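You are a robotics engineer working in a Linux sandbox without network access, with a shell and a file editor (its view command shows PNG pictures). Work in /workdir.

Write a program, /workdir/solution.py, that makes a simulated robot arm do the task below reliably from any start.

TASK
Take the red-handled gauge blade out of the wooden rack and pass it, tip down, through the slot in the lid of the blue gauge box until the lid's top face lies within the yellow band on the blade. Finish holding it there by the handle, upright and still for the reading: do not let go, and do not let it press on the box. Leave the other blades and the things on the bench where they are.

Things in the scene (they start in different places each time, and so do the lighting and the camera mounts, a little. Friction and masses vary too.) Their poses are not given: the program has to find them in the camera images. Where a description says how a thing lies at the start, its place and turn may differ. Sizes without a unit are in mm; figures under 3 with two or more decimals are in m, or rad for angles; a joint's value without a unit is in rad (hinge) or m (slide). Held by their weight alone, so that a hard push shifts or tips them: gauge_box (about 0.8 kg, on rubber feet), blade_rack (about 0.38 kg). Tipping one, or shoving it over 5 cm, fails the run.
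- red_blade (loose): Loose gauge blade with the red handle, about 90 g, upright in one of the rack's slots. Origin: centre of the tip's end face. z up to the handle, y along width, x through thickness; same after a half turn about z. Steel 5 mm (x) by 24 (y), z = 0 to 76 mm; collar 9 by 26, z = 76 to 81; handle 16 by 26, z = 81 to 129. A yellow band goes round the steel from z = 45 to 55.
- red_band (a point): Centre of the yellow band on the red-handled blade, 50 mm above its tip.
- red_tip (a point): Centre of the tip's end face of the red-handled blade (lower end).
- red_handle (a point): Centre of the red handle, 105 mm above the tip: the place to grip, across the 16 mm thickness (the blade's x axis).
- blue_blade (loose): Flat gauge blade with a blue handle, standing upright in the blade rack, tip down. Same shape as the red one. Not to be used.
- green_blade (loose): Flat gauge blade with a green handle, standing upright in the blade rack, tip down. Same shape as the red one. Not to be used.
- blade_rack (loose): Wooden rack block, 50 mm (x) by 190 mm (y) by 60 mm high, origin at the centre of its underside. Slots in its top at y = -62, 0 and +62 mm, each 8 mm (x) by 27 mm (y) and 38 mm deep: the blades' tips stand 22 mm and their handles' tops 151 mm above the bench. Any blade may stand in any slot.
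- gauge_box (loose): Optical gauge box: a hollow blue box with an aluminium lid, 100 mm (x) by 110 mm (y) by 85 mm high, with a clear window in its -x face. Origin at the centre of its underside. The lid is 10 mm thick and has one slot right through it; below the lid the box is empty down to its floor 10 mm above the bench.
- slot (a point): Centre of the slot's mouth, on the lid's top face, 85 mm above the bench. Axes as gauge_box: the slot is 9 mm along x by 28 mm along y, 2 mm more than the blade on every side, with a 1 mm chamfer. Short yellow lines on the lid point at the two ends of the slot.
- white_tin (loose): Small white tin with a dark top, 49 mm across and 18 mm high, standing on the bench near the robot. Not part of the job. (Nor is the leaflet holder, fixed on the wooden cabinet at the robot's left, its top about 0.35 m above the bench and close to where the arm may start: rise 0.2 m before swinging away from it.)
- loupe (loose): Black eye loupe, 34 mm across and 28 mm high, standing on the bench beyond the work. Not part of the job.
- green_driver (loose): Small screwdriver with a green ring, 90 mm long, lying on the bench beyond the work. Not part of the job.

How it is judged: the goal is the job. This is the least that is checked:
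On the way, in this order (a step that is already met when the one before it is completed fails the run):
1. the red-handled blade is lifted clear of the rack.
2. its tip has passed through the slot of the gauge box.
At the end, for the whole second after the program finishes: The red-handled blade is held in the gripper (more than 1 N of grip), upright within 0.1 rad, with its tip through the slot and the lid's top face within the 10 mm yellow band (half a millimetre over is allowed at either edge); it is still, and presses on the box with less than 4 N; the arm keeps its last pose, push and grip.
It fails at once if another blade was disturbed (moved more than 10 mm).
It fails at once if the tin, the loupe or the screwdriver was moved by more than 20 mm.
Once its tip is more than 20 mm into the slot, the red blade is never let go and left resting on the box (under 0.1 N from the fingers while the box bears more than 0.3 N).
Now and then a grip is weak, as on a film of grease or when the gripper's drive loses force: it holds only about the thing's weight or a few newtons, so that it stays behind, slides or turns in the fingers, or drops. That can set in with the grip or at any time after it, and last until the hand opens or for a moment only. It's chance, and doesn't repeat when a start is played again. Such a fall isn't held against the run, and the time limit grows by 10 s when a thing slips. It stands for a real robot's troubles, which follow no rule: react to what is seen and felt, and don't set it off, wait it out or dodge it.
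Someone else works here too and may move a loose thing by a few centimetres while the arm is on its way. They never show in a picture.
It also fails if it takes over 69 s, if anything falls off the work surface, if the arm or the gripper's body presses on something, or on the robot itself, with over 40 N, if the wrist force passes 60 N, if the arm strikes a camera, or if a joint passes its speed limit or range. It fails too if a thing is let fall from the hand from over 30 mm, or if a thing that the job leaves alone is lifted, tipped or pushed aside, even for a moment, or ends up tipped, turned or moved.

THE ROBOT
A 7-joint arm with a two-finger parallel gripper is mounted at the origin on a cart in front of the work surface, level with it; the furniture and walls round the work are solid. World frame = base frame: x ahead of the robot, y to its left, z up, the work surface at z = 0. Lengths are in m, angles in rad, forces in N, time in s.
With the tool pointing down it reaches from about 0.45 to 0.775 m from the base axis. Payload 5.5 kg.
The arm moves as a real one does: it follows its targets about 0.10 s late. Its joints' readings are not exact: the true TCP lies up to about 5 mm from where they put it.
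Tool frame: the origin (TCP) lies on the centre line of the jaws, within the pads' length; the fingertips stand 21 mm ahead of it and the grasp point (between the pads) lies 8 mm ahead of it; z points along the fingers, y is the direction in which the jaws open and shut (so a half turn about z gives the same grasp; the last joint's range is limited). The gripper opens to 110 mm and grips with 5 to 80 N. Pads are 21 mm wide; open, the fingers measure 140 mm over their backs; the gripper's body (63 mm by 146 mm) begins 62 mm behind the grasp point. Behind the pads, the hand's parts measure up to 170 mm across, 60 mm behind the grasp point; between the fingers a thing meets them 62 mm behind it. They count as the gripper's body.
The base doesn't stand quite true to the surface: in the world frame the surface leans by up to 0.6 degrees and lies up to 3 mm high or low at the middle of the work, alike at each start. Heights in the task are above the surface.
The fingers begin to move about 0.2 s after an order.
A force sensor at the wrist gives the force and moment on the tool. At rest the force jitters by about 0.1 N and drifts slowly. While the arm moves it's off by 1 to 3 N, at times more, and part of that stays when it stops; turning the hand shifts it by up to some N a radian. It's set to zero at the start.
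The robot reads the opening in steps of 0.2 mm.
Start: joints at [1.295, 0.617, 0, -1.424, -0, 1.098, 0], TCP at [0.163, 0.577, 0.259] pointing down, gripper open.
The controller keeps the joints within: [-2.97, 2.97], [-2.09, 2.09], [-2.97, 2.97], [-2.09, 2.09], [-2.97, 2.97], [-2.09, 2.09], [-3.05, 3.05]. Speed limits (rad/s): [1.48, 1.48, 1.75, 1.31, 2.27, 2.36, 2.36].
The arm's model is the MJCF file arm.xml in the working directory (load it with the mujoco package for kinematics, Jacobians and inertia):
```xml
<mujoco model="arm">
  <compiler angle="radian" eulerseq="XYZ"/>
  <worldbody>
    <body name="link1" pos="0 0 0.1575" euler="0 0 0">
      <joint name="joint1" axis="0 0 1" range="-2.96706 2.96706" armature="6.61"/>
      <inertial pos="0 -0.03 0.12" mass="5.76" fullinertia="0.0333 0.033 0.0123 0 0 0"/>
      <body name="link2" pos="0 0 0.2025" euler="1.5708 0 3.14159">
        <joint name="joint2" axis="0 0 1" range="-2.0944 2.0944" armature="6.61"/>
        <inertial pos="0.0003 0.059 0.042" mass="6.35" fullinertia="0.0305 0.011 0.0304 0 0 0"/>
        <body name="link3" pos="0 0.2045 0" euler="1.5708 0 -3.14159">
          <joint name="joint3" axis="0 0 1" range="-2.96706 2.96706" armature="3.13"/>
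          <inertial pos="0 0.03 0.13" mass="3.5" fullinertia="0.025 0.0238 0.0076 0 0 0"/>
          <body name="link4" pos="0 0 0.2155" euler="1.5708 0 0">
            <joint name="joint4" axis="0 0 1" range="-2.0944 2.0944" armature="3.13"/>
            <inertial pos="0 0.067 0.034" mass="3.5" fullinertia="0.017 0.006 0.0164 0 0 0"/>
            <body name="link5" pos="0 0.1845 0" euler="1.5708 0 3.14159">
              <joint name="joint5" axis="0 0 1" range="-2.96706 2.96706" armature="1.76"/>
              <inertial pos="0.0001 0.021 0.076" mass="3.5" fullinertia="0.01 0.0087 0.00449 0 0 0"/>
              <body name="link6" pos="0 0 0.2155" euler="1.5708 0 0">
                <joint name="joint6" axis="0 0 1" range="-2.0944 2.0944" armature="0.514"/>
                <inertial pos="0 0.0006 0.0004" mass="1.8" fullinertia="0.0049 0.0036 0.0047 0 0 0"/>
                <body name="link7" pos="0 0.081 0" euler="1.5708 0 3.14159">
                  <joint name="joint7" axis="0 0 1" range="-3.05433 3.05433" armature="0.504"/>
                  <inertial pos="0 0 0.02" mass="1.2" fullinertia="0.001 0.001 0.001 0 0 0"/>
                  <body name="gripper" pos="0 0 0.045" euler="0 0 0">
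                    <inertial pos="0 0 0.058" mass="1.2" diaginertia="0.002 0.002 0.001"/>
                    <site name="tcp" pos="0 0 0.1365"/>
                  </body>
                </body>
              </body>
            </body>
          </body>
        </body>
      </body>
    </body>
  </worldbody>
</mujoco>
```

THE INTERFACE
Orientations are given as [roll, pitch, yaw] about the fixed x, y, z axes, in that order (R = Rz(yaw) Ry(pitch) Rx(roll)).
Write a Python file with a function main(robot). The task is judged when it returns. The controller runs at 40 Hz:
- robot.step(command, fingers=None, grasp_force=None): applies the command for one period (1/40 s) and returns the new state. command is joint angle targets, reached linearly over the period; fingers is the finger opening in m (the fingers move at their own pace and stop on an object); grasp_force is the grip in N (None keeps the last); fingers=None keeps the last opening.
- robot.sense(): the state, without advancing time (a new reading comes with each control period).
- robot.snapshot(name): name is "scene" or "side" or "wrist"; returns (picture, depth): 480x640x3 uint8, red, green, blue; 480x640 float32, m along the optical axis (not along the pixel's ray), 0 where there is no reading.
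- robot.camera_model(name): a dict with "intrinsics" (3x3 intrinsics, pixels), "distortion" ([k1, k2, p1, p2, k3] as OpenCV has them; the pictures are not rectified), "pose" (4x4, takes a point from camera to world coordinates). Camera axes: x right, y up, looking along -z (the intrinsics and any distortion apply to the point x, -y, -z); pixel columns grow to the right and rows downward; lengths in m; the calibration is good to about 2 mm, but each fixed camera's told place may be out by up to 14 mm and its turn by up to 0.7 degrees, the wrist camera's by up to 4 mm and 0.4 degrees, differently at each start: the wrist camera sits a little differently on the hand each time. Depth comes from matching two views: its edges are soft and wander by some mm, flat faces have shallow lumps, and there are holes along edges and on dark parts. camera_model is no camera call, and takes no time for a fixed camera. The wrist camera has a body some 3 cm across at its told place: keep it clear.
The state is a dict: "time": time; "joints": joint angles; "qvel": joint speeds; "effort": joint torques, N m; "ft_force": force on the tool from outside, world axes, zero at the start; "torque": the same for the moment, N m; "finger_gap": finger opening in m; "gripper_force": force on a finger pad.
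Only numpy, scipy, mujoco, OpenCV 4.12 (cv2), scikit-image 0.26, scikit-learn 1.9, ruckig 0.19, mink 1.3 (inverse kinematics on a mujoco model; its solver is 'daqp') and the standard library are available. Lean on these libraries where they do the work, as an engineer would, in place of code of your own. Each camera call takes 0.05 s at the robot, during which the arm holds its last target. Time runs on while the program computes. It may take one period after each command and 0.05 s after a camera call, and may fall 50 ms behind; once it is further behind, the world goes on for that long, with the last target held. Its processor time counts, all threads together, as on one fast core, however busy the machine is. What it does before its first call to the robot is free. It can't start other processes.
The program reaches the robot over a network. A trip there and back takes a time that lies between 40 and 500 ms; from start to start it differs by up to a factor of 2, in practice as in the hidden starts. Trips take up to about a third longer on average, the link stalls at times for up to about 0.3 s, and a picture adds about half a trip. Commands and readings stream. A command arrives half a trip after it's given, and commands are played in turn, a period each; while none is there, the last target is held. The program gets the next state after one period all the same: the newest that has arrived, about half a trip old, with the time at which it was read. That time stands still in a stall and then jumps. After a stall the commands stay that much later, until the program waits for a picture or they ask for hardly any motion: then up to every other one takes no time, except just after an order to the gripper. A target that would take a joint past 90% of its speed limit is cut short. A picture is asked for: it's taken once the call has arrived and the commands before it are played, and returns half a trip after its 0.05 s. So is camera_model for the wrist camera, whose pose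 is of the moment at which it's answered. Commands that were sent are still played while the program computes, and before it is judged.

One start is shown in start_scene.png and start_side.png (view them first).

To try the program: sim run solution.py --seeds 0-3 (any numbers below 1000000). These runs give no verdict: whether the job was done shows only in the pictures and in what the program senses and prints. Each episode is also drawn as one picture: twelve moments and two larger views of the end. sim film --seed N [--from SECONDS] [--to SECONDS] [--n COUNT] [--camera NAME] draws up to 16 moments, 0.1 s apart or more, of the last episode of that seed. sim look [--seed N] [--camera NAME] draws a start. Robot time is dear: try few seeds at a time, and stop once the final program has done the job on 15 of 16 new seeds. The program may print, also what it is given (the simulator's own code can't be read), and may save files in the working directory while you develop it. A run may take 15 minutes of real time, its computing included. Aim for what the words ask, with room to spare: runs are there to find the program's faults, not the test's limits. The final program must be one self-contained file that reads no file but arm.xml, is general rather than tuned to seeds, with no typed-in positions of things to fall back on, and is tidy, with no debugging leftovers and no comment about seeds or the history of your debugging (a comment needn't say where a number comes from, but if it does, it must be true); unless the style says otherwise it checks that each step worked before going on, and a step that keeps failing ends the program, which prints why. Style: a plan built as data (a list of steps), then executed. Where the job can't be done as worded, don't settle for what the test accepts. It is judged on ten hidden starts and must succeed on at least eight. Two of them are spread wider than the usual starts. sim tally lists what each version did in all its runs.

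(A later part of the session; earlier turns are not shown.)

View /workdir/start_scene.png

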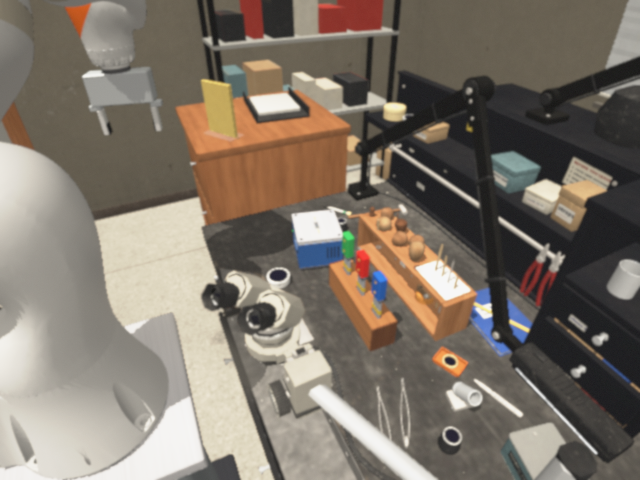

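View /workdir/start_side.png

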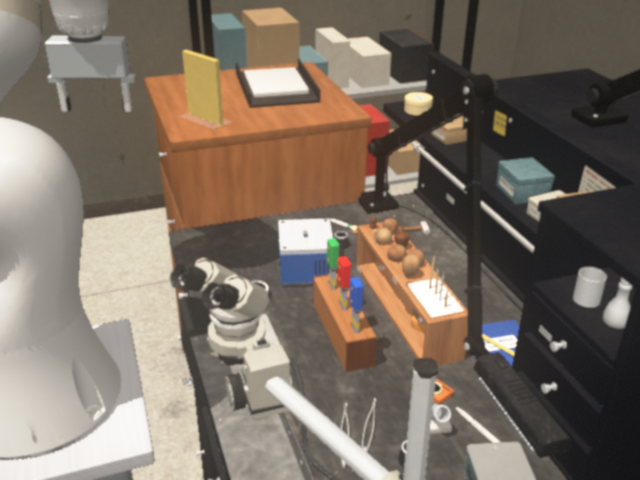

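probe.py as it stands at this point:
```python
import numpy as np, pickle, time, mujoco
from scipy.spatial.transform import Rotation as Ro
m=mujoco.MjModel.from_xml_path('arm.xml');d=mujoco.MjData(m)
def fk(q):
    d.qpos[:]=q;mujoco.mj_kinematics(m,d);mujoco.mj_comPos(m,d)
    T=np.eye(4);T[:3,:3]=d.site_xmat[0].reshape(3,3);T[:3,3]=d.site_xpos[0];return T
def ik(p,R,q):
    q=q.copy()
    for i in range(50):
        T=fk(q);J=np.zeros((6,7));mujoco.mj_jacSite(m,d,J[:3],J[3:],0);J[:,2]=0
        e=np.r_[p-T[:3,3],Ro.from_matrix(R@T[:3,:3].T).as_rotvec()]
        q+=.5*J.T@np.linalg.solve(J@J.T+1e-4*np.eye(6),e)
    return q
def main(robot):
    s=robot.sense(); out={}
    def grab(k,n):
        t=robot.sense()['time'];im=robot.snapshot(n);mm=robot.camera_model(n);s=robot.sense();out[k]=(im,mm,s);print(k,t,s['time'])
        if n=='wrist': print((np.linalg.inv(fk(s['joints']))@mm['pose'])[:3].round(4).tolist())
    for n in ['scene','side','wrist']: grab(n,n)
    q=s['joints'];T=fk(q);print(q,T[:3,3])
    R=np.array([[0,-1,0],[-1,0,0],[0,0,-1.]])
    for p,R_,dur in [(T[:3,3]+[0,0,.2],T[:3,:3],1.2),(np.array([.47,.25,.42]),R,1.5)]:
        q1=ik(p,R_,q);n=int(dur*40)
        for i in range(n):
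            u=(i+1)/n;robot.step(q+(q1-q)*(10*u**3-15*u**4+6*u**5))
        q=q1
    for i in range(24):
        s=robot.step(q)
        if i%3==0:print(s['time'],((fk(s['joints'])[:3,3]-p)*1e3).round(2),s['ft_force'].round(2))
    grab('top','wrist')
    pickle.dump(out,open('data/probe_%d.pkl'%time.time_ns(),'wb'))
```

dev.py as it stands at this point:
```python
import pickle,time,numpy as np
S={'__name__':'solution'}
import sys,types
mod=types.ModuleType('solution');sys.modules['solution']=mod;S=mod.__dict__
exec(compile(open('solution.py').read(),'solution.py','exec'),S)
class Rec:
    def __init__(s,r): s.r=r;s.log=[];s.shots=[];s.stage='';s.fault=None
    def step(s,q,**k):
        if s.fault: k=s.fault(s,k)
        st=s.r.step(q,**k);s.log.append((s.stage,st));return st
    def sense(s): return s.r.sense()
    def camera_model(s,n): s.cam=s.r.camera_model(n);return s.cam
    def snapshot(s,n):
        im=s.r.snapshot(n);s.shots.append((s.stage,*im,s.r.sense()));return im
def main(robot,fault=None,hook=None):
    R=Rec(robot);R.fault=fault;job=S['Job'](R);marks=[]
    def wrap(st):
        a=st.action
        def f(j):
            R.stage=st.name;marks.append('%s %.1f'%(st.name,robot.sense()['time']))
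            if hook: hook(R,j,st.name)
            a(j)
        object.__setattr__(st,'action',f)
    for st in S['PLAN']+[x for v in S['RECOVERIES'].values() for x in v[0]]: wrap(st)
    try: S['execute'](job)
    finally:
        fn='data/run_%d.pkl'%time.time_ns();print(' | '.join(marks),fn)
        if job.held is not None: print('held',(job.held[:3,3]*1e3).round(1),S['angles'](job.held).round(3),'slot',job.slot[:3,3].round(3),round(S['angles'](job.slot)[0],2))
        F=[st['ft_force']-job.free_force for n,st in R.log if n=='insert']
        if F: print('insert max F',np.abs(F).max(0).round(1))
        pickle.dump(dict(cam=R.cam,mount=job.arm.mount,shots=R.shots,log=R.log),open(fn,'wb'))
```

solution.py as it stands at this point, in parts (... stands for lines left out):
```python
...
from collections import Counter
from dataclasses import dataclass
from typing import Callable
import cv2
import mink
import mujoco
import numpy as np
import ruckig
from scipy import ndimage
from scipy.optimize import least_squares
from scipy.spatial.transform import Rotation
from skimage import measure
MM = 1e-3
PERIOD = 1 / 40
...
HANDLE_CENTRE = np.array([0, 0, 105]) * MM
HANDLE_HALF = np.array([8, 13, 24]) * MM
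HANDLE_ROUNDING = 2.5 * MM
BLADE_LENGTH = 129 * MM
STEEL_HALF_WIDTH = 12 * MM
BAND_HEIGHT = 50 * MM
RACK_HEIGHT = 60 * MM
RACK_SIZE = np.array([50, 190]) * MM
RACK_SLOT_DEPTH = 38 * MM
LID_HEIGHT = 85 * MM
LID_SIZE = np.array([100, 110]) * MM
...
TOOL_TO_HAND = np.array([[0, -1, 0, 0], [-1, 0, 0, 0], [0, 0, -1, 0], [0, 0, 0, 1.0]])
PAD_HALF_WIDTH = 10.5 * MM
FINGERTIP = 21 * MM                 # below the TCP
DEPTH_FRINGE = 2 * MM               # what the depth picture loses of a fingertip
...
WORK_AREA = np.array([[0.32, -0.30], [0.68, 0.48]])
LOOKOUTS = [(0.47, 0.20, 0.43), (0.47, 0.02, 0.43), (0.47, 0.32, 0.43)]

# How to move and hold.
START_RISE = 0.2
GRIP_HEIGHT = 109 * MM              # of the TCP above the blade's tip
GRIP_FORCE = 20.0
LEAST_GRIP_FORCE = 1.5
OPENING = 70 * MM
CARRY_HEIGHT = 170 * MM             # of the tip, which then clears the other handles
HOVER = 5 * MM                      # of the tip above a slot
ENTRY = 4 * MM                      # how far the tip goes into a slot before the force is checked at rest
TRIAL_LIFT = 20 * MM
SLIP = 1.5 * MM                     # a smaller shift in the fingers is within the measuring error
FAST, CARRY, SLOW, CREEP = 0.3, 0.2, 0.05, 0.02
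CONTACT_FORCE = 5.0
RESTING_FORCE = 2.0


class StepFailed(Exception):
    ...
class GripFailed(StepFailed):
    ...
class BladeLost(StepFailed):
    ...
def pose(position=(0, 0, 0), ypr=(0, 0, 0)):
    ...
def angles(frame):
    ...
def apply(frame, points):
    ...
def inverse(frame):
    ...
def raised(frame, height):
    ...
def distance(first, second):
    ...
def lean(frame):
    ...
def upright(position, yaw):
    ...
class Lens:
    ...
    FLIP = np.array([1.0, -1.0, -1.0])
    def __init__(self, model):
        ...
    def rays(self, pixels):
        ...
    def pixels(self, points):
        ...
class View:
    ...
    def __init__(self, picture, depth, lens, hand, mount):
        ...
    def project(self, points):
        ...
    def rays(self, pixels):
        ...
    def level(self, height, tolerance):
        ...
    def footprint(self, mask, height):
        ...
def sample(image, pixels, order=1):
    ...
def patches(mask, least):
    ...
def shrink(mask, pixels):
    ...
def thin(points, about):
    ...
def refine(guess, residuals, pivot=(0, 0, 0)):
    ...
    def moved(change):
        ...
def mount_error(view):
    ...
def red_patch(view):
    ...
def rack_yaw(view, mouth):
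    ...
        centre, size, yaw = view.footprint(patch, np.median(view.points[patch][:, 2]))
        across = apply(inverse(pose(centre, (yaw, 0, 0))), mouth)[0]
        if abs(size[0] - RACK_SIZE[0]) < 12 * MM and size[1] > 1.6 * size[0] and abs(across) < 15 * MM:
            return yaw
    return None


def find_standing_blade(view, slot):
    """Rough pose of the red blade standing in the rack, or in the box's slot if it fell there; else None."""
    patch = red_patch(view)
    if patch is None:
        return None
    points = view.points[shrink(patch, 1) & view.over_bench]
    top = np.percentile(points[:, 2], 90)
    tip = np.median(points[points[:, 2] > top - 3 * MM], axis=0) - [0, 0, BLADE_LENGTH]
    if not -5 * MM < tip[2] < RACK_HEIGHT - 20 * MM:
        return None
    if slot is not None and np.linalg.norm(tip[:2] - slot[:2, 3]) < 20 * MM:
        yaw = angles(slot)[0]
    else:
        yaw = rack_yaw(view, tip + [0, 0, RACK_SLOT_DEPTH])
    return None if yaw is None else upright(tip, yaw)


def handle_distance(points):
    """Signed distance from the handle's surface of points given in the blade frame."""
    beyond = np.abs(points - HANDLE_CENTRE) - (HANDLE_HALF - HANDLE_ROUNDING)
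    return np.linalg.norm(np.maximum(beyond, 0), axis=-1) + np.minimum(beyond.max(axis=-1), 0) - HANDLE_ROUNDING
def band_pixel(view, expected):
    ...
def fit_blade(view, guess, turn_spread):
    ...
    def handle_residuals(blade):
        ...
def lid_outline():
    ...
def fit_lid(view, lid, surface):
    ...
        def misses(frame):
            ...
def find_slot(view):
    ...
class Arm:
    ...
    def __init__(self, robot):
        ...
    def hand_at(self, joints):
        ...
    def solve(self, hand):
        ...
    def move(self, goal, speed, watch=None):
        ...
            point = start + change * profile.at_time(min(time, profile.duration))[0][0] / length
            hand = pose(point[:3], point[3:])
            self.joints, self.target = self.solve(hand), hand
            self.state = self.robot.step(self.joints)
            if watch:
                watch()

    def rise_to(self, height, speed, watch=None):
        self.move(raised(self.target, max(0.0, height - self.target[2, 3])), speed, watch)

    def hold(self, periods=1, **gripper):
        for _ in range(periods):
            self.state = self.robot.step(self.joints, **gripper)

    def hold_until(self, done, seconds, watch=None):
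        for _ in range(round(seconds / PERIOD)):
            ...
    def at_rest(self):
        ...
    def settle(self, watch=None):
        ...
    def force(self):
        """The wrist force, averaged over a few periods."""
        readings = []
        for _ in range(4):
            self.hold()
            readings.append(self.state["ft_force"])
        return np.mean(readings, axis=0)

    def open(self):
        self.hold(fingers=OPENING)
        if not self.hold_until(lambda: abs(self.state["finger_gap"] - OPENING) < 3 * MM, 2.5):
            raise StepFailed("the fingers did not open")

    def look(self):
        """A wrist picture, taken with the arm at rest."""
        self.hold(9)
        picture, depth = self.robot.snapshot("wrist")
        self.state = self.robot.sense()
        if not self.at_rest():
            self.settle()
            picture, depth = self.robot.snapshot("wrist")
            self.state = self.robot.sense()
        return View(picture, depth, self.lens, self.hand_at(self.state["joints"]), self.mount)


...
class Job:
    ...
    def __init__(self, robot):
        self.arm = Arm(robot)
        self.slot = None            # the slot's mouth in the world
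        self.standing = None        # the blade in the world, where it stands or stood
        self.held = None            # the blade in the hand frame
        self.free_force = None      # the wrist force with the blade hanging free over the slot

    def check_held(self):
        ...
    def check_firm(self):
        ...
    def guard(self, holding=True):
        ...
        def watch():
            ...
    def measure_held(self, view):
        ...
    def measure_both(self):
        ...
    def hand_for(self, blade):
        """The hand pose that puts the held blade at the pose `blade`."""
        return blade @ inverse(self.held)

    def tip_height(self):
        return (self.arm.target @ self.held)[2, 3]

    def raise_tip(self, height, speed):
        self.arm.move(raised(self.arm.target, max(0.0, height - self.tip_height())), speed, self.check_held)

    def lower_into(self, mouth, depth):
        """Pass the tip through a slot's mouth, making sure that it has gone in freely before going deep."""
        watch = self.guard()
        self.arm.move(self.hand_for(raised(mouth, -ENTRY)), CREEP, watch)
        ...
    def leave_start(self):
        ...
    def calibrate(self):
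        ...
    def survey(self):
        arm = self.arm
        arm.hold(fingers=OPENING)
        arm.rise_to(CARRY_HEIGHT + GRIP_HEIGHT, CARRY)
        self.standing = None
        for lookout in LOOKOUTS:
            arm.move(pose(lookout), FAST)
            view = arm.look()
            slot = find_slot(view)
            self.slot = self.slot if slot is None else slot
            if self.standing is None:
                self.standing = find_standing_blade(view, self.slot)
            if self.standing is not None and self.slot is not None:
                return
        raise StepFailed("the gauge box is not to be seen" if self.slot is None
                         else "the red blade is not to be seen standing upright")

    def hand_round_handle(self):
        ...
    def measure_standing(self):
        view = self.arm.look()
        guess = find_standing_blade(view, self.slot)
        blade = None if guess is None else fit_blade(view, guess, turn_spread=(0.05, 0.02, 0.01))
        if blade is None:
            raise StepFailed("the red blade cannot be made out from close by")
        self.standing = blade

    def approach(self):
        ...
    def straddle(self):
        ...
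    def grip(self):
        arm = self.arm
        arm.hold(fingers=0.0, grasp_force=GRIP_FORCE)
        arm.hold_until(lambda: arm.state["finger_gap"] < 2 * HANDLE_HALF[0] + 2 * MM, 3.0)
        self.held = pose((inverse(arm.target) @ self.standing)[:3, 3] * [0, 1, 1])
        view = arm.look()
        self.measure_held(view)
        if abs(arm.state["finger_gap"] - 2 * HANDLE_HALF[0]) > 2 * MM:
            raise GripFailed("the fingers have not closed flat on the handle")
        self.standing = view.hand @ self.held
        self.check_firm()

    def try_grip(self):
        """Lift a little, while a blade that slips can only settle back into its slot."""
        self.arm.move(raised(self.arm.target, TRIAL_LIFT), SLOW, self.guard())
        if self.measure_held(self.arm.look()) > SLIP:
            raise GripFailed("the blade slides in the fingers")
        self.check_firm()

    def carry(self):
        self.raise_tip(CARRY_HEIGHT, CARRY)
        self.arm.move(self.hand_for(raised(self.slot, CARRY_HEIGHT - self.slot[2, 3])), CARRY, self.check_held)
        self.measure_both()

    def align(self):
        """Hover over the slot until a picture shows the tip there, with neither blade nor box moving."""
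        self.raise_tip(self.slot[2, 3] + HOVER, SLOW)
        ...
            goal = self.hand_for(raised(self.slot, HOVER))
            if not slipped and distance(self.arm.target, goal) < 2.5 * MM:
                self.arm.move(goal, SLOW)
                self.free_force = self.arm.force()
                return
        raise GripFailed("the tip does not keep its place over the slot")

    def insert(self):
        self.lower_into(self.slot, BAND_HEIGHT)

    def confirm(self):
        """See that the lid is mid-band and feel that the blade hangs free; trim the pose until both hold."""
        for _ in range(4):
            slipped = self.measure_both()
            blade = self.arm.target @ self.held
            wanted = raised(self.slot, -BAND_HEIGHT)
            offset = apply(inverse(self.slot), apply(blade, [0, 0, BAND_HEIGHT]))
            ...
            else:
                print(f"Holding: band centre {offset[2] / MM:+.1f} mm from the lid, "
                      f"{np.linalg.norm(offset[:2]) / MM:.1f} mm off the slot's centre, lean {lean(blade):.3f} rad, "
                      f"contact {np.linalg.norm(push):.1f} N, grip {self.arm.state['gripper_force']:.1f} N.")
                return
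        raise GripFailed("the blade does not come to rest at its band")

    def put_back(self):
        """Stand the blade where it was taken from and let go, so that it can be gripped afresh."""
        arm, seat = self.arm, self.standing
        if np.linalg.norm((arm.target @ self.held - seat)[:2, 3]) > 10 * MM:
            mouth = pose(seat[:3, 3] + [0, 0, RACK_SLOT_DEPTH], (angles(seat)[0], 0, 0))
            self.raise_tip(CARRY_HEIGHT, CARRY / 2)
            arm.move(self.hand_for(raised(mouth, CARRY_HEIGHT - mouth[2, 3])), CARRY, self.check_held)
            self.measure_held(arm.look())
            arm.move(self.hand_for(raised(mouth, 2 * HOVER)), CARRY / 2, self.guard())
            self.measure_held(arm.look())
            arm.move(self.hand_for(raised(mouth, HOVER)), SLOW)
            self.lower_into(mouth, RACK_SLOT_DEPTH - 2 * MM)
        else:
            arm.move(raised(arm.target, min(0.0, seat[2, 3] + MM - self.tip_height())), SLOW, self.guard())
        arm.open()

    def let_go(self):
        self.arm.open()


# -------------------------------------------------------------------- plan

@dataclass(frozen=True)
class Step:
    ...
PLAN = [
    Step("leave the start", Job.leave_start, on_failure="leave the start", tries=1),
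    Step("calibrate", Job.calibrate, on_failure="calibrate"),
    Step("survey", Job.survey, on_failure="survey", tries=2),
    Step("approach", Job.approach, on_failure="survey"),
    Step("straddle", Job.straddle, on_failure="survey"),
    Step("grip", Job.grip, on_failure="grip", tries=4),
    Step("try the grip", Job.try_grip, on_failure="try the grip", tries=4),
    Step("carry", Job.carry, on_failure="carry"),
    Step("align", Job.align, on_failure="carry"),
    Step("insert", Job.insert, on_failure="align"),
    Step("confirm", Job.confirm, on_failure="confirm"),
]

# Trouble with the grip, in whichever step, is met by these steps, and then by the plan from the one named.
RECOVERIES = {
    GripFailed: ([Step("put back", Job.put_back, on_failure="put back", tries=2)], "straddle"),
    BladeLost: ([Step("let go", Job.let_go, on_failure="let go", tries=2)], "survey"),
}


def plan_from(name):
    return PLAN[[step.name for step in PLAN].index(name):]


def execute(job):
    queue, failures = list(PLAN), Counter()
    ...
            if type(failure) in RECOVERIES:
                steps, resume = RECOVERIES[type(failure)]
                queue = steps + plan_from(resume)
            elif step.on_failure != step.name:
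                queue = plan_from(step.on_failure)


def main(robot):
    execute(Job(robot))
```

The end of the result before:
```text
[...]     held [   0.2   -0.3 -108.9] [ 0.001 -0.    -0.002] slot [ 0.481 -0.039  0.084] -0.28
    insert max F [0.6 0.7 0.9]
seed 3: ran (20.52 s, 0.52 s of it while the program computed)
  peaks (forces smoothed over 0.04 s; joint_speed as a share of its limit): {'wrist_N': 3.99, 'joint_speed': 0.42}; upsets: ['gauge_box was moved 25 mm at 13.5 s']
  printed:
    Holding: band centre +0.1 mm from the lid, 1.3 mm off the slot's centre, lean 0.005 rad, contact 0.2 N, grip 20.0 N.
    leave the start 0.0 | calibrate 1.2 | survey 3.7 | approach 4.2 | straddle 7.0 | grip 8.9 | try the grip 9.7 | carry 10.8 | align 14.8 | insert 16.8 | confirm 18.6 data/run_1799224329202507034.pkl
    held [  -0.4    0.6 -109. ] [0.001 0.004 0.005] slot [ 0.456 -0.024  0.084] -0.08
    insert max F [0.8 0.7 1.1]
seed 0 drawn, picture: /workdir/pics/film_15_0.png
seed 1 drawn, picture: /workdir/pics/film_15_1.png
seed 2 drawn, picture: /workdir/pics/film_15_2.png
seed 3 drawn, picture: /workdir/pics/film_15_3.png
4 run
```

```bash
cd /workdir; cat > a.py <<'E'
import pickle,glob,cv2,sys,numpy as np
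from solution import *
from probe import fk
np.set_printoptions(linewidth=200,precision=2,suppress=True)
def f(T): return 'None' if T is None else '%s %s'%(T[:3,3]*1e3,angles(T)*1e3)
crops=[];full=[]
for p in sys.argv[1:]:
    o=pickle.load(open(p,'rb'));L=Lens(o['cam']);print(p)
    S=[s for s in o['shots'] if s[0] in('carry','align','confirm')]
    for i,(n,rgb,d,s) in enumerate(S):
        H=fk(s['joints'])@TOOL_TO_HAND;v=View(rgb,d,L,H,o['mount']);b=fit_blade(v,H@pose([0,0,-.109]),(.3,.005,.005));l=find_slot(v)
        print(n,f(inverse(H)@b),'|',f(l))
        if i>=len(S)-2:
            k=8;im=cv2.resize(rgb[215:315,290:345,::-1],None,fx=k,fy=k,interpolation=cv2.INTER_CUBIC)
            def dr(P,c):
                for u in v.project(P):cv2.circle(im,tuple(((u-[290,215]+.5)*k).astype(int)),2,c,-1)
            dr(apply(b,np.array([[sx*2.5,12,z] for sx in(-1,1) for z in(0,45,55,76)])*1e-3),(255,0,255))
            if l is not None: dr(apply(l,np.array([[sx*5.5,sy*15,0] for sx in(-1,1) for sy in(-1,1)])*1e-3),(0,255,0))
            crops.append(im)
cv2.imwrite('m.png',np.vstack([np.hstack(crops[0::2]),np.hstack(crops[1::2])]))
E
python a.py data/run_*
```

View /workdir/m.png

View /workdir/pics/film_15_3.png

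```text
data/run_1799224328908573456.pkl
carry [   0.15    0.3  -109.11] [0.29 0.8  2.75] | [417.45 248.65  86.84] [75.04  0.    0.  ]
align [   0.08    0.28 -109.1 ] [0.5  1.37 2.71] | [417.93 249.71  86.87] [75.19  0.    0.  ]
confirm [  -0.04   -0.09 -109.06] [ 0.61  2.52 -0.9 ] | [417.96 250.63  86.63] [77.68  0.    0.  ]
data/run_1799224329202507034.pkl
carry [  -0.27    1.16 -108.96] [ 0.34  3.18 10.1 ] | [454.7  -26.3   83.93] [-79.28   0.     0.  ]
align [  -0.08    1.09 -109.02] [0.43 1.63 9.95] | [455.88 -24.89  83.81] [-79.37   0.     0.  ]
confirm [  -0.33    0.57 -109.  ] [0.27 3.55 4.65] | [456.41 -24.04  83.72] [-79.41   0.     0.  ]
data/run_1799224329278024147.pkl
carry [  -0.31    0.55 -109.02] [0.12 3.21 4.46] | [469.08 332.99  87.68] [95.98  0.    0.  ]
align [  -0.31    0.41 -108.98] [0.16 3.22 2.61] | [469.73 334.08  87.48] [96.74  0.    0.  ]
confirm [  -0.64    0.11 -109.04] [0.58 6.18 1.49] | [470.06 335.05  87.1 ] [97.3  0.   0. ]
data/run_1799224331743708641.pkl
carry [   0.23    0.39 -108.98] [ 0.21 -0.27  4.19] | [463.53 -32.05  84.  ] [-277.34    0.      0.  ]
align [   0.26    0.4  -108.89] [ 0.11 -0.57  4.38] | [480.68 -39.94  83.65] [-278.26    0.      0.  ]
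align [   0.3    0.4 -109. ] [-0.03 -1.09  4.41] | [480.52 -40.23  83.61] [-277.62    0.      0.  ]
confirm [   0.13   -0.28 -108.88] [ 0.15  0.49 -2.14] | [480.86 -39.5   83.51] [-276.78    0.      0.  ]
```

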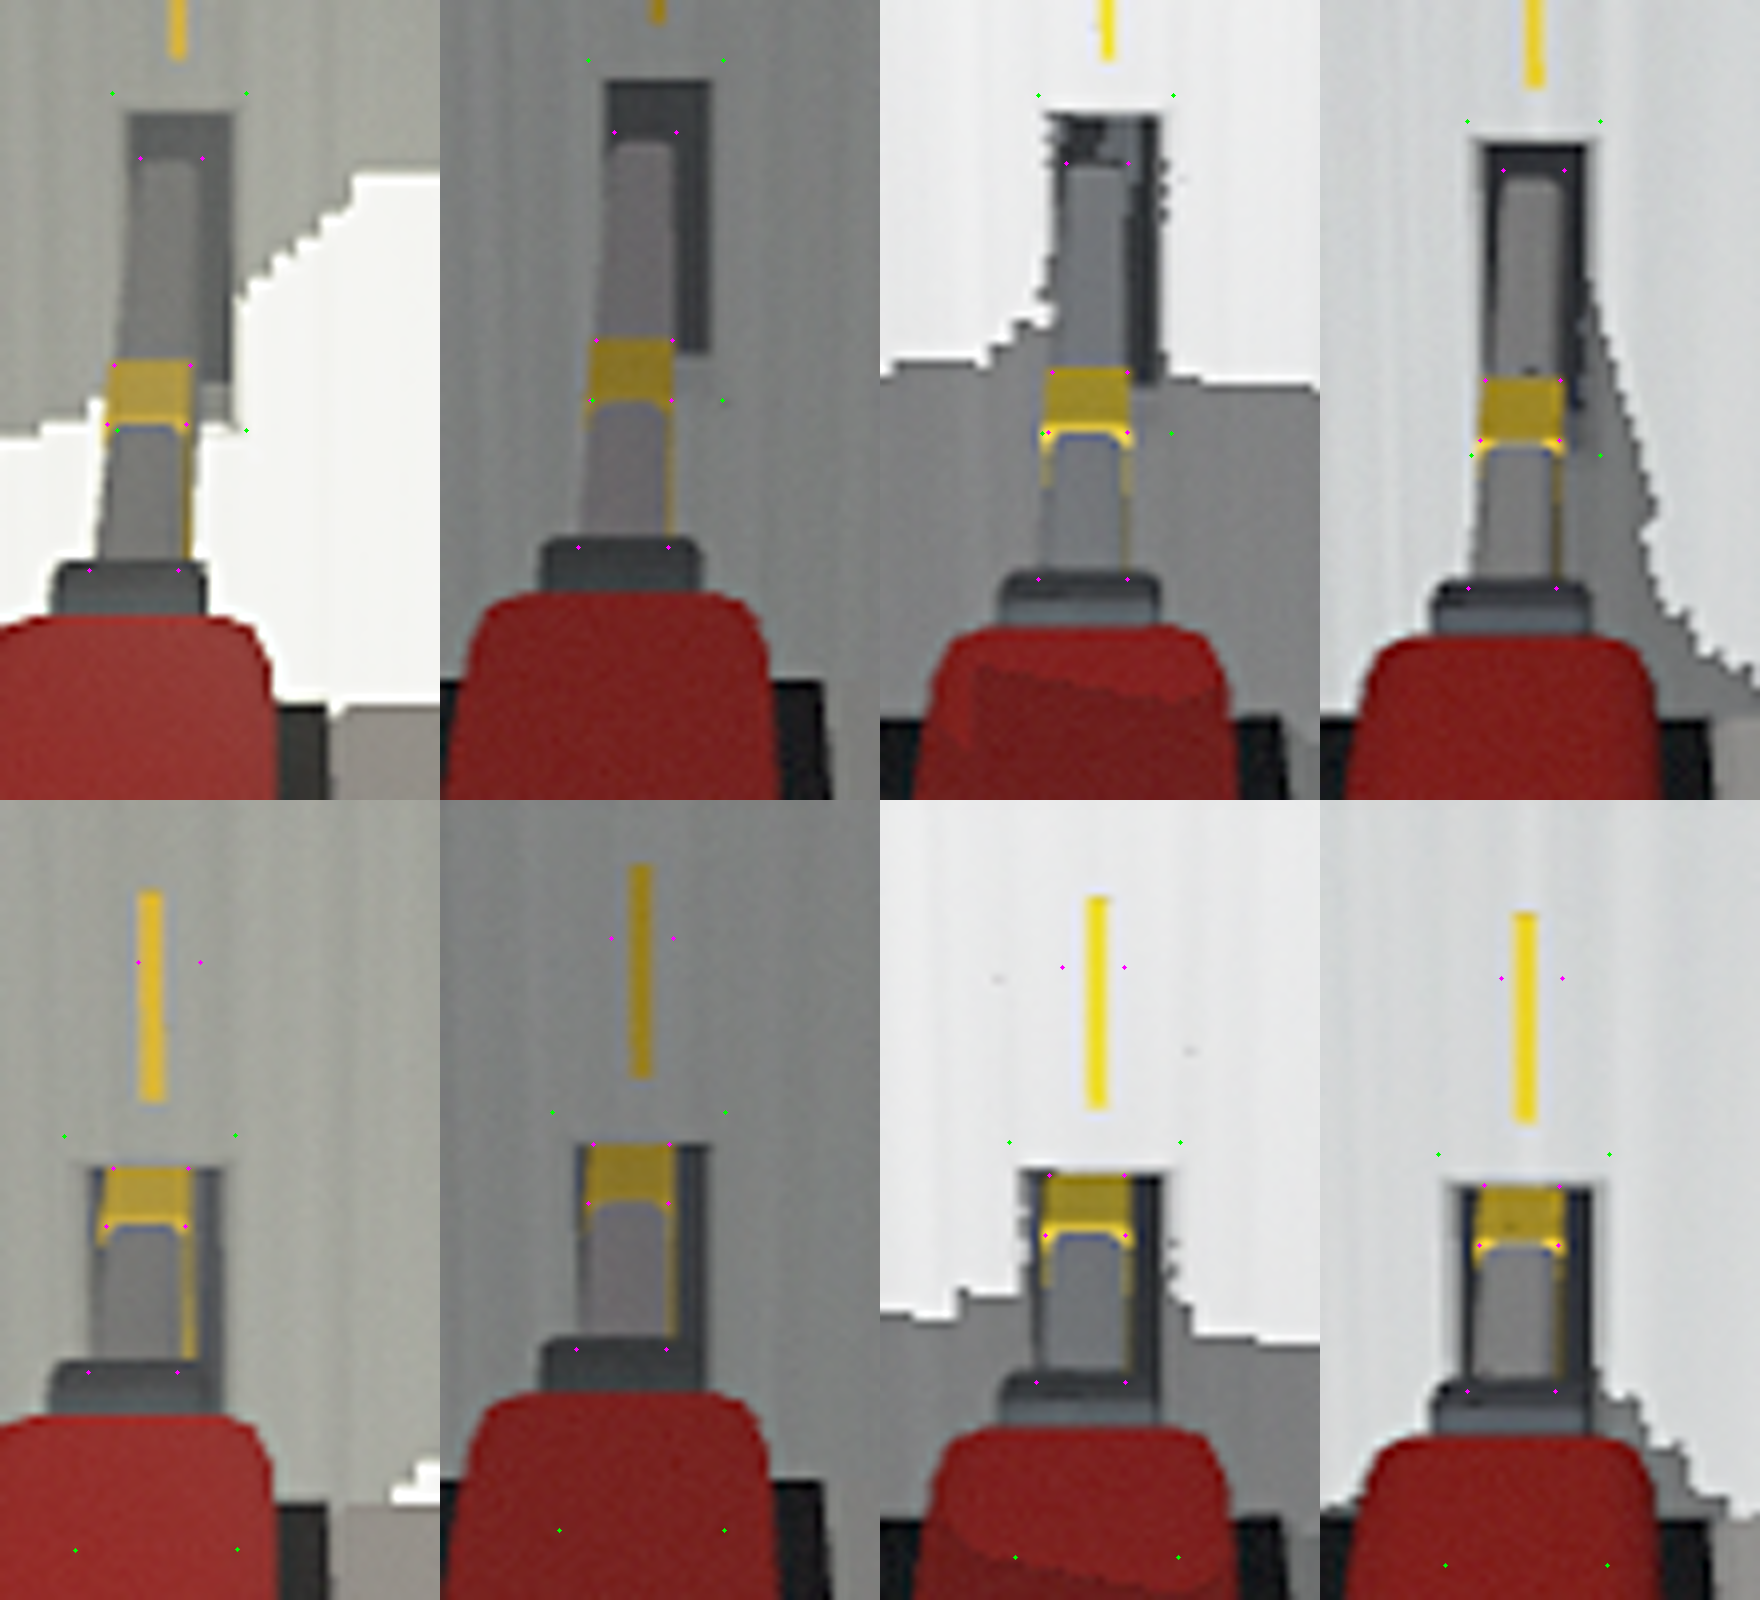

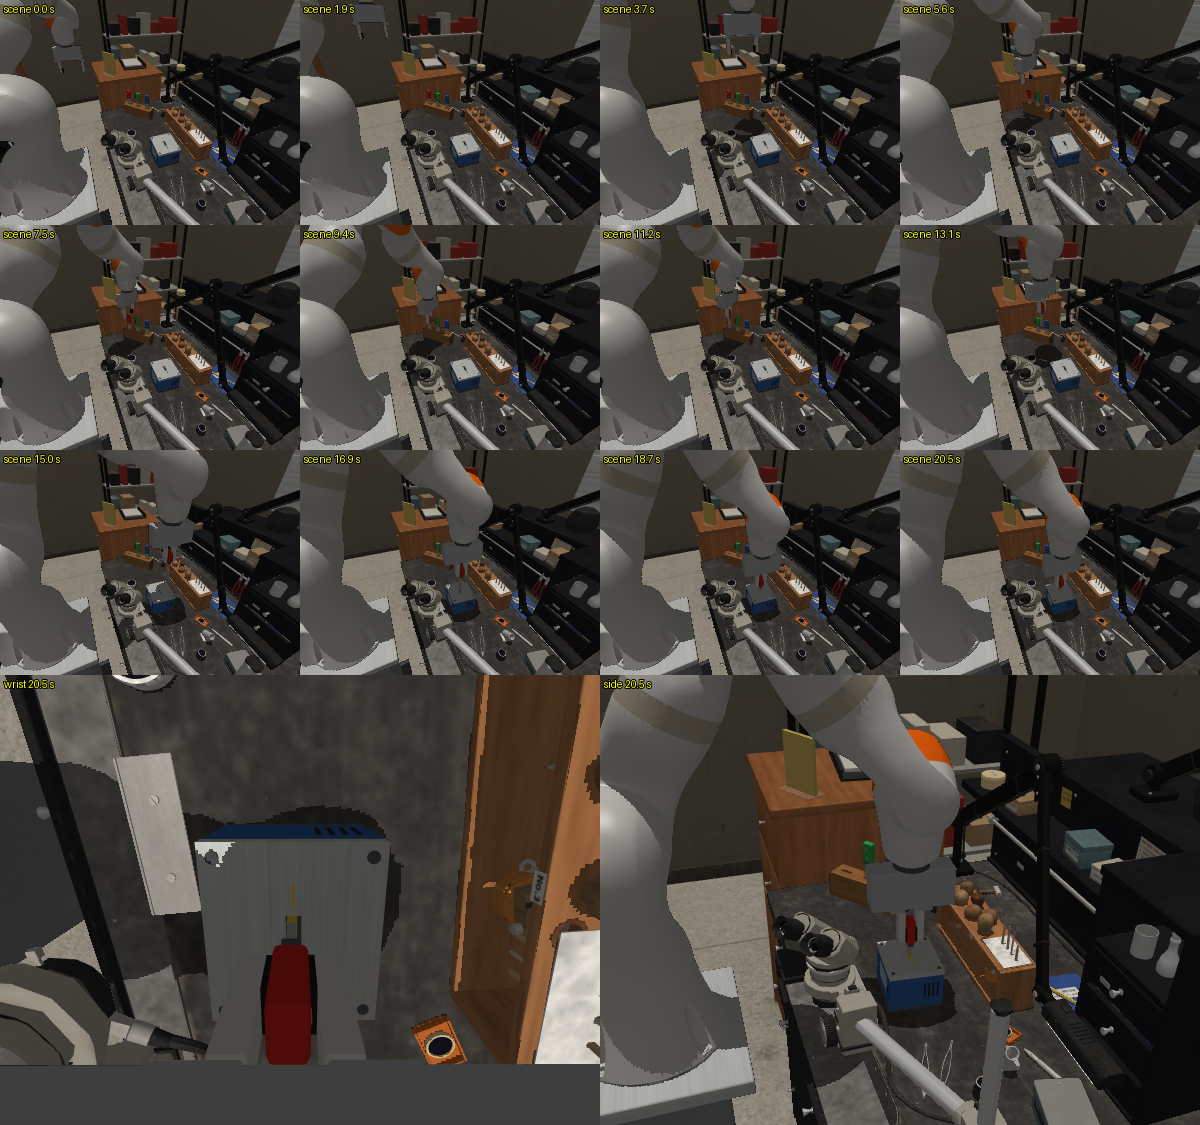

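```bash
cd /workdir; python - <<'E'
s=open('solution.py').read()
def rep(a,b):
    global s
    assert s.count(a)==1,a
    s=s.replace(a,b)
rep('CARRY_HEIGHT = 170 * MM             # of the tip, which then clears the other handles','CARRY_HEIGHT = 190 * MM             # of the tip: it clears the other handles even if the blade slides')
rep('TRIAL_LIFT = 20 * MM','HALFWAY = 30 * MM                   # the depth at which blade and slot are measured again\nTRIAL_LIFT = 20 * MM')
rep('''def find_standing_blade(view, slot):
    """Rough pose of the red blade standing in the rack, or in the box's slot if it fell there; else None."""''','''def find_standing_blade(view, places):
    """Rough pose of the red blade standing upright, or None. Its yaw is the rack's or, where no
    rack shows round it, that of the one among the known poses `places` at which it stands."""''')
rep('''    if slot is not None and np.linalg.norm(tip[:2] - slot[:2, 3]) < 20 * MM:
        yaw = angles(slot)[0]
    else:
        yaw = rack_yaw(view, tip + [0, 0, RACK_SLOT_DEPTH])
    return None if yaw is None else upright(tip, yaw)
''','''    yaw = rack_yaw(view, tip + [0, 0, RACK_SLOT_DEPTH])
    if yaw is not None:
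        return upright(tip, yaw)
    for place in places:
        if place is not None and np.linalg.norm(tip[:2] - place[:2, 3]) < 20 * MM:
            return upright(tip, angles(place)[0])
    return None
''')
rep('self.standing = find_standing_blade(view, self.slot)','self.standing = find_standing_blade(view, [self.slot, self.seat])')
rep('guess = find_standing_blade(view, self.slot)','guess = find_standing_blade(view, [self.standing])')
rep('''        self.held = None            # the blade in the hand frame
''','''        self.seat = None            # the blade in the world, as it last stood in the rack
        self.held = None            # the blade in the hand frame
        self.withdrawn = False      # whether it has been drawn out of the slot in which it was gripped
''')
rep('''        self.standing = view.hand @ self.held
        self.check_firm()''','''        self.standing = view.hand @ self.held
        if np.linalg.norm((self.standing - self.slot)[:2, 3]) > LID_SIZE[0] / 2:
            self.seat = self.standing
        self.check_firm()''')
rep('''        arm = self.arm
        arm.hold(fingers=0.0''','''        arm = self.arm
        self.withdrawn = False
        arm.hold(fingers=0.0''')
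rep('self.arm.move(raised(self.arm.target, TRIAL_LIFT), SLOW, self.guard())','self.raise_tip(self.standing[2, 3] + TRIAL_LIFT, SLOW, self.guard())')
rep('''    def raise_tip(self, height, speed):
        self.arm.move(raised(self.arm.target, max(0.0, height - self.tip_height())), speed, self.check_held)''','''    def raise_tip(self, height, speed, watch=None):
        self.arm.move(raised(self.arm.target, max(0.0, height - self.tip_height())), speed, watch or self.check_held)''')
rep('''    def rise_to(self, height, speed, watch=None):
        self.move(raised(self.target, max(0.0, height - self.target[2, 3])), speed, watch)

''','')
rep('arm.rise_to(CARRY_HEIGHT + GRIP_HEIGHT, CARRY)','arm.move(raised(arm.target, max(0.0, CARRY_HEIGHT + GRIP_HEIGHT - arm.target[2, 3])), CARRY)')
rep('''    def carry(self):
''','''    def carry(self):
        self.withdrawn = True
''')
rep('''    def insert(self):
        self.lower_into(self.slot, BAND_HEIGHT)
''','''    def insert(self):
        self.lower_into(self.slot, HALFWAY)
        self.measure_both()
        self.arm.move(self.hand_for(raised(self.slot, -BAND_HEIGHT)), SLOW, self.guard())
''')
a=s.index('    def put_back');b=s.index('    def let_go')
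s=s[:a]+'''    def put_back(self):
        """Stand the blade on the bottom of a slot, so that it can be gripped afresh."""
        arm = self.arm
        if not self.withdrawn:
            arm.move(raised(arm.target, min(0.0, self.standing[2, 3] + MM - self.tip_height())), SLOW, self.guard())
            return
        mouth = pose(self.seat[:3, 3] + [0, 0, RACK_SLOT_DEPTH], (angles(self.seat)[0], 0, 0))
        self.raise_tip(self.slot[2, 3] + HOVER, SLOW)
        self.raise_tip(CARRY_HEIGHT, CARRY)
        for height, speed in ((CARRY_HEIGHT - mouth[2, 3], CARRY), (2 * HOVER, CARRY / 2)):
            arm.move(self.hand_for(raised(mouth, height)), speed, self.guard())
            self.measure_held(arm.look())
        arm.move(self.hand_for(raised(mouth, HOVER)), SLOW)
        self.lower_into(mouth, RACK_SLOT_DEPTH - MM)
        self.standing = self.seat

'''+s[b:]
rep('''    def let_go(self):
        self.arm.open()
''','''    def open_fingers(self):
        self.arm.hold(fingers=OPENING)
        if not self.arm.hold_until(lambda: abs(self.arm.state["finger_gap"] - OPENING) < 3 * MM, 2.5):
            raise StepFailed("the fingers did not open")
''')
a=s.index('    def open(self)');b=s.index('    def look(self)');s=s[:a]+s[b:]
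a=s.index('RECOVERIES = {');b=s.index('def plan_from')
s=s[:a]+'''PUT_BACK = Step("put back", Job.put_back, on_failure="put back", tries=2)
OPEN = Step("open", Job.open_fingers, on_failure="open", tries=2)
RECOVERIES = {
    GripFailed: ([PUT_BACK, OPEN], "straddle"),
    BladeLost: ([OPEN], "survey"),
}


'''+s[b:]
open('solution.py','w').write(s)
d=open('dev.py').read().replace("[x for v in S['RECOVERIES'].values() for x in v[0]]","[S['PUT_BACK'],S['OPEN']]").replace("(job.held[:3,3]*1e3).round(1)","(job.held[:3,3]*1e3).round(1).tolist()")
open('dev.py','w').write(d)
E
cat > mk.py <<'E'
import sys
base=open('dev.py').read().replace('def main(robot,','def run(robot,')
T={
'return':'''
def main(robot):
    done=[]
    def hook(R,j,n):
        if n=='confirm' and not done: done.append(1);raise S['GripFailed']('INJECTED')
    run(robot,None,hook)
''',
'blip':'''
def main(robot):
    c=[0]
    def fault(R,k):
        if R.stage==%r or 0<c[0]<200:
            c[0]+=1
            if c[0]==%d: return dict(fingers=%f)
            if c[0]==%d: return dict(fingers=0.)
        return k
    run(robot,fault)
'''}
open('f_return.py','w').write(base+T['return'])
open('f_slide.py','w').write(base+T['blip']%('carry',60,.0165,62))
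open('f_slide2.py','w').write(base+T['blip']%('insert',60,.0165,62))
open('f_drop.py','w').write(base+T['blip']%('insert',35,.03,50))
E
python mk.py; sim run f_return.py --seeds 4; sim run f_slide.py --seeds 5;  sim run f_slide2.py --seeds 6; sim run f_drop.py --seeds 7
```

```text
seed 4: ran (39.86 s, 1.0 s of it while the program computed)
  peaks (forces smoothed over 0.04 s; joint_speed as a share of its limit): {'wrist_N': 2.75, 'joint_speed': 0.42}
  printed:
    18.7 s, confirm: INJECTED.
    Holding: band centre +0.2 mm from the lid, 0.2 mm off the slot's centre, lean 0.000 rad, contact 0.4 N, grip 20.0 N.
    leave the start 0.0 | calibrate 1.2 | survey 3.8 | approach 4.4 | straddle 6.9 | grip 8.8 | try the grip 9.7 | carry 10.7 | align 14.0 | insert 16.1 | confirm 18.7 | put back 18.7 | open 26.8 | straddle 27.3 | grip 28.1 | try the grip 28.9 | carry 29.9 | align 33.2 | insert 35.4 | confirm 38.0 data/run_1799224431709236511.pkl
    held [-0.0, 0.9, -108.9] [0.001 0.001 0.008] slot [ 0.486 -0.049  0.083] -0.28
    insert max F [0.6 0.5 1. ]
seed 4 drawn, picture: /workdir/pics/film_16_4.png
1 run
seed 5: ran (21.2 s, 0.5 s of it while the program computed)
  peaks (forces smoothed over 0.04 s; joint_speed as a share of its limit): {'wrist_N': 5.08, 'joint_speed': 0.42}
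  printed:
    Holding: band centre +0.0 mm from the lid, 0.2 mm off the slot's centre, lean 0.003 rad, contact 0.4 N, grip 20.0 N.
    leave the start 0.0 | calibrate 1.2 | survey 3.8 | approach 4.2 | straddle 7.0 | grip 8.9 | try the grip 9.7 | carry 10.7 | align 14.9 | insert 16.8 | confirm 19.3 data/run_1799224450855151801.pkl
    held [-0.2, 0.4, -120.1] [-0.001  0.003 -0.002] slot [ 0.455 -0.041  0.083] 0.15
    insert max F [0.6 0.5 1.1]
seed 5 drawn, picture: /workdir/pics/film_17_5.png
1 run
seed 6: ran (21.92 s, 0.68 s of it while the program computed)
  peaks (forces smoothed over 0.04 s; joint_speed as a share of its limit): {'wrist_N': 4.54, 'joint_speed': 0.42}
  printed:
    Holding: band centre -0.1 mm from the lid, 0.7 mm off the slot's centre, lean 0.009 rad, contact 0.3 N, grip 20.0 N.
    leave the start 0.0 | calibrate 1.2 | survey 3.8 | approach 4.3 | straddle 6.9 | grip 8.9 | try the grip 9.8 | carry 10.8 | align 14.2 | insert 16.3 | confirm 18.9 data/run_1799224470593372953.pkl
    held [-0.4, -0.1, -120.8] [0.001 0.005 0.001] slot [ 0.446 -0.014  0.084] -0.08
    insert max F [0.6 0.4 0.9]
seed 6 drawn, picture: /workdir/pics/film_18_6.png
1 run
seed 7: ran (36.83 s, 0.82 s of it while the program computed)
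  peaks (forces smoothed over 0.04 s; joint_speed as a share of its limit): {'wrist_N': 4.93, 'joint_speed': 0.42}
  printed:
    18.4 s, insert: the blade has left the fingers.
    Holding: band centre +0.2 mm from the lid, 0.2 mm off the slot's centre, lean 0.003 rad, contact 0.4 N, grip 20.0 N.
    leave the start 0.0 | calibrate 1.2 | survey 3.8 | approach 4.2 | straddle 7.0 | grip 9.0 | try the grip 9.9 | carry 10.9 | align 14.5 | insert 16.6 | open 18.4 | survey 18.9 | approach 21.6 | straddle 24.4 | grip 26.4 | try the grip 27.2 | carry 28.2 | align 30.2 | insert 32.3 | confirm 34.9 data/run_1799224503224627067.pkl
    held [0.2, 0.2, -108.8] [ 0.001 -0.001  0.003] slot [0.382 0.317 0.086] -0.18
    insert max F [0.6 0.5 1.3]
seed 7 drawn, picture: /workdir/pics/film_19_7.png
1 run
```

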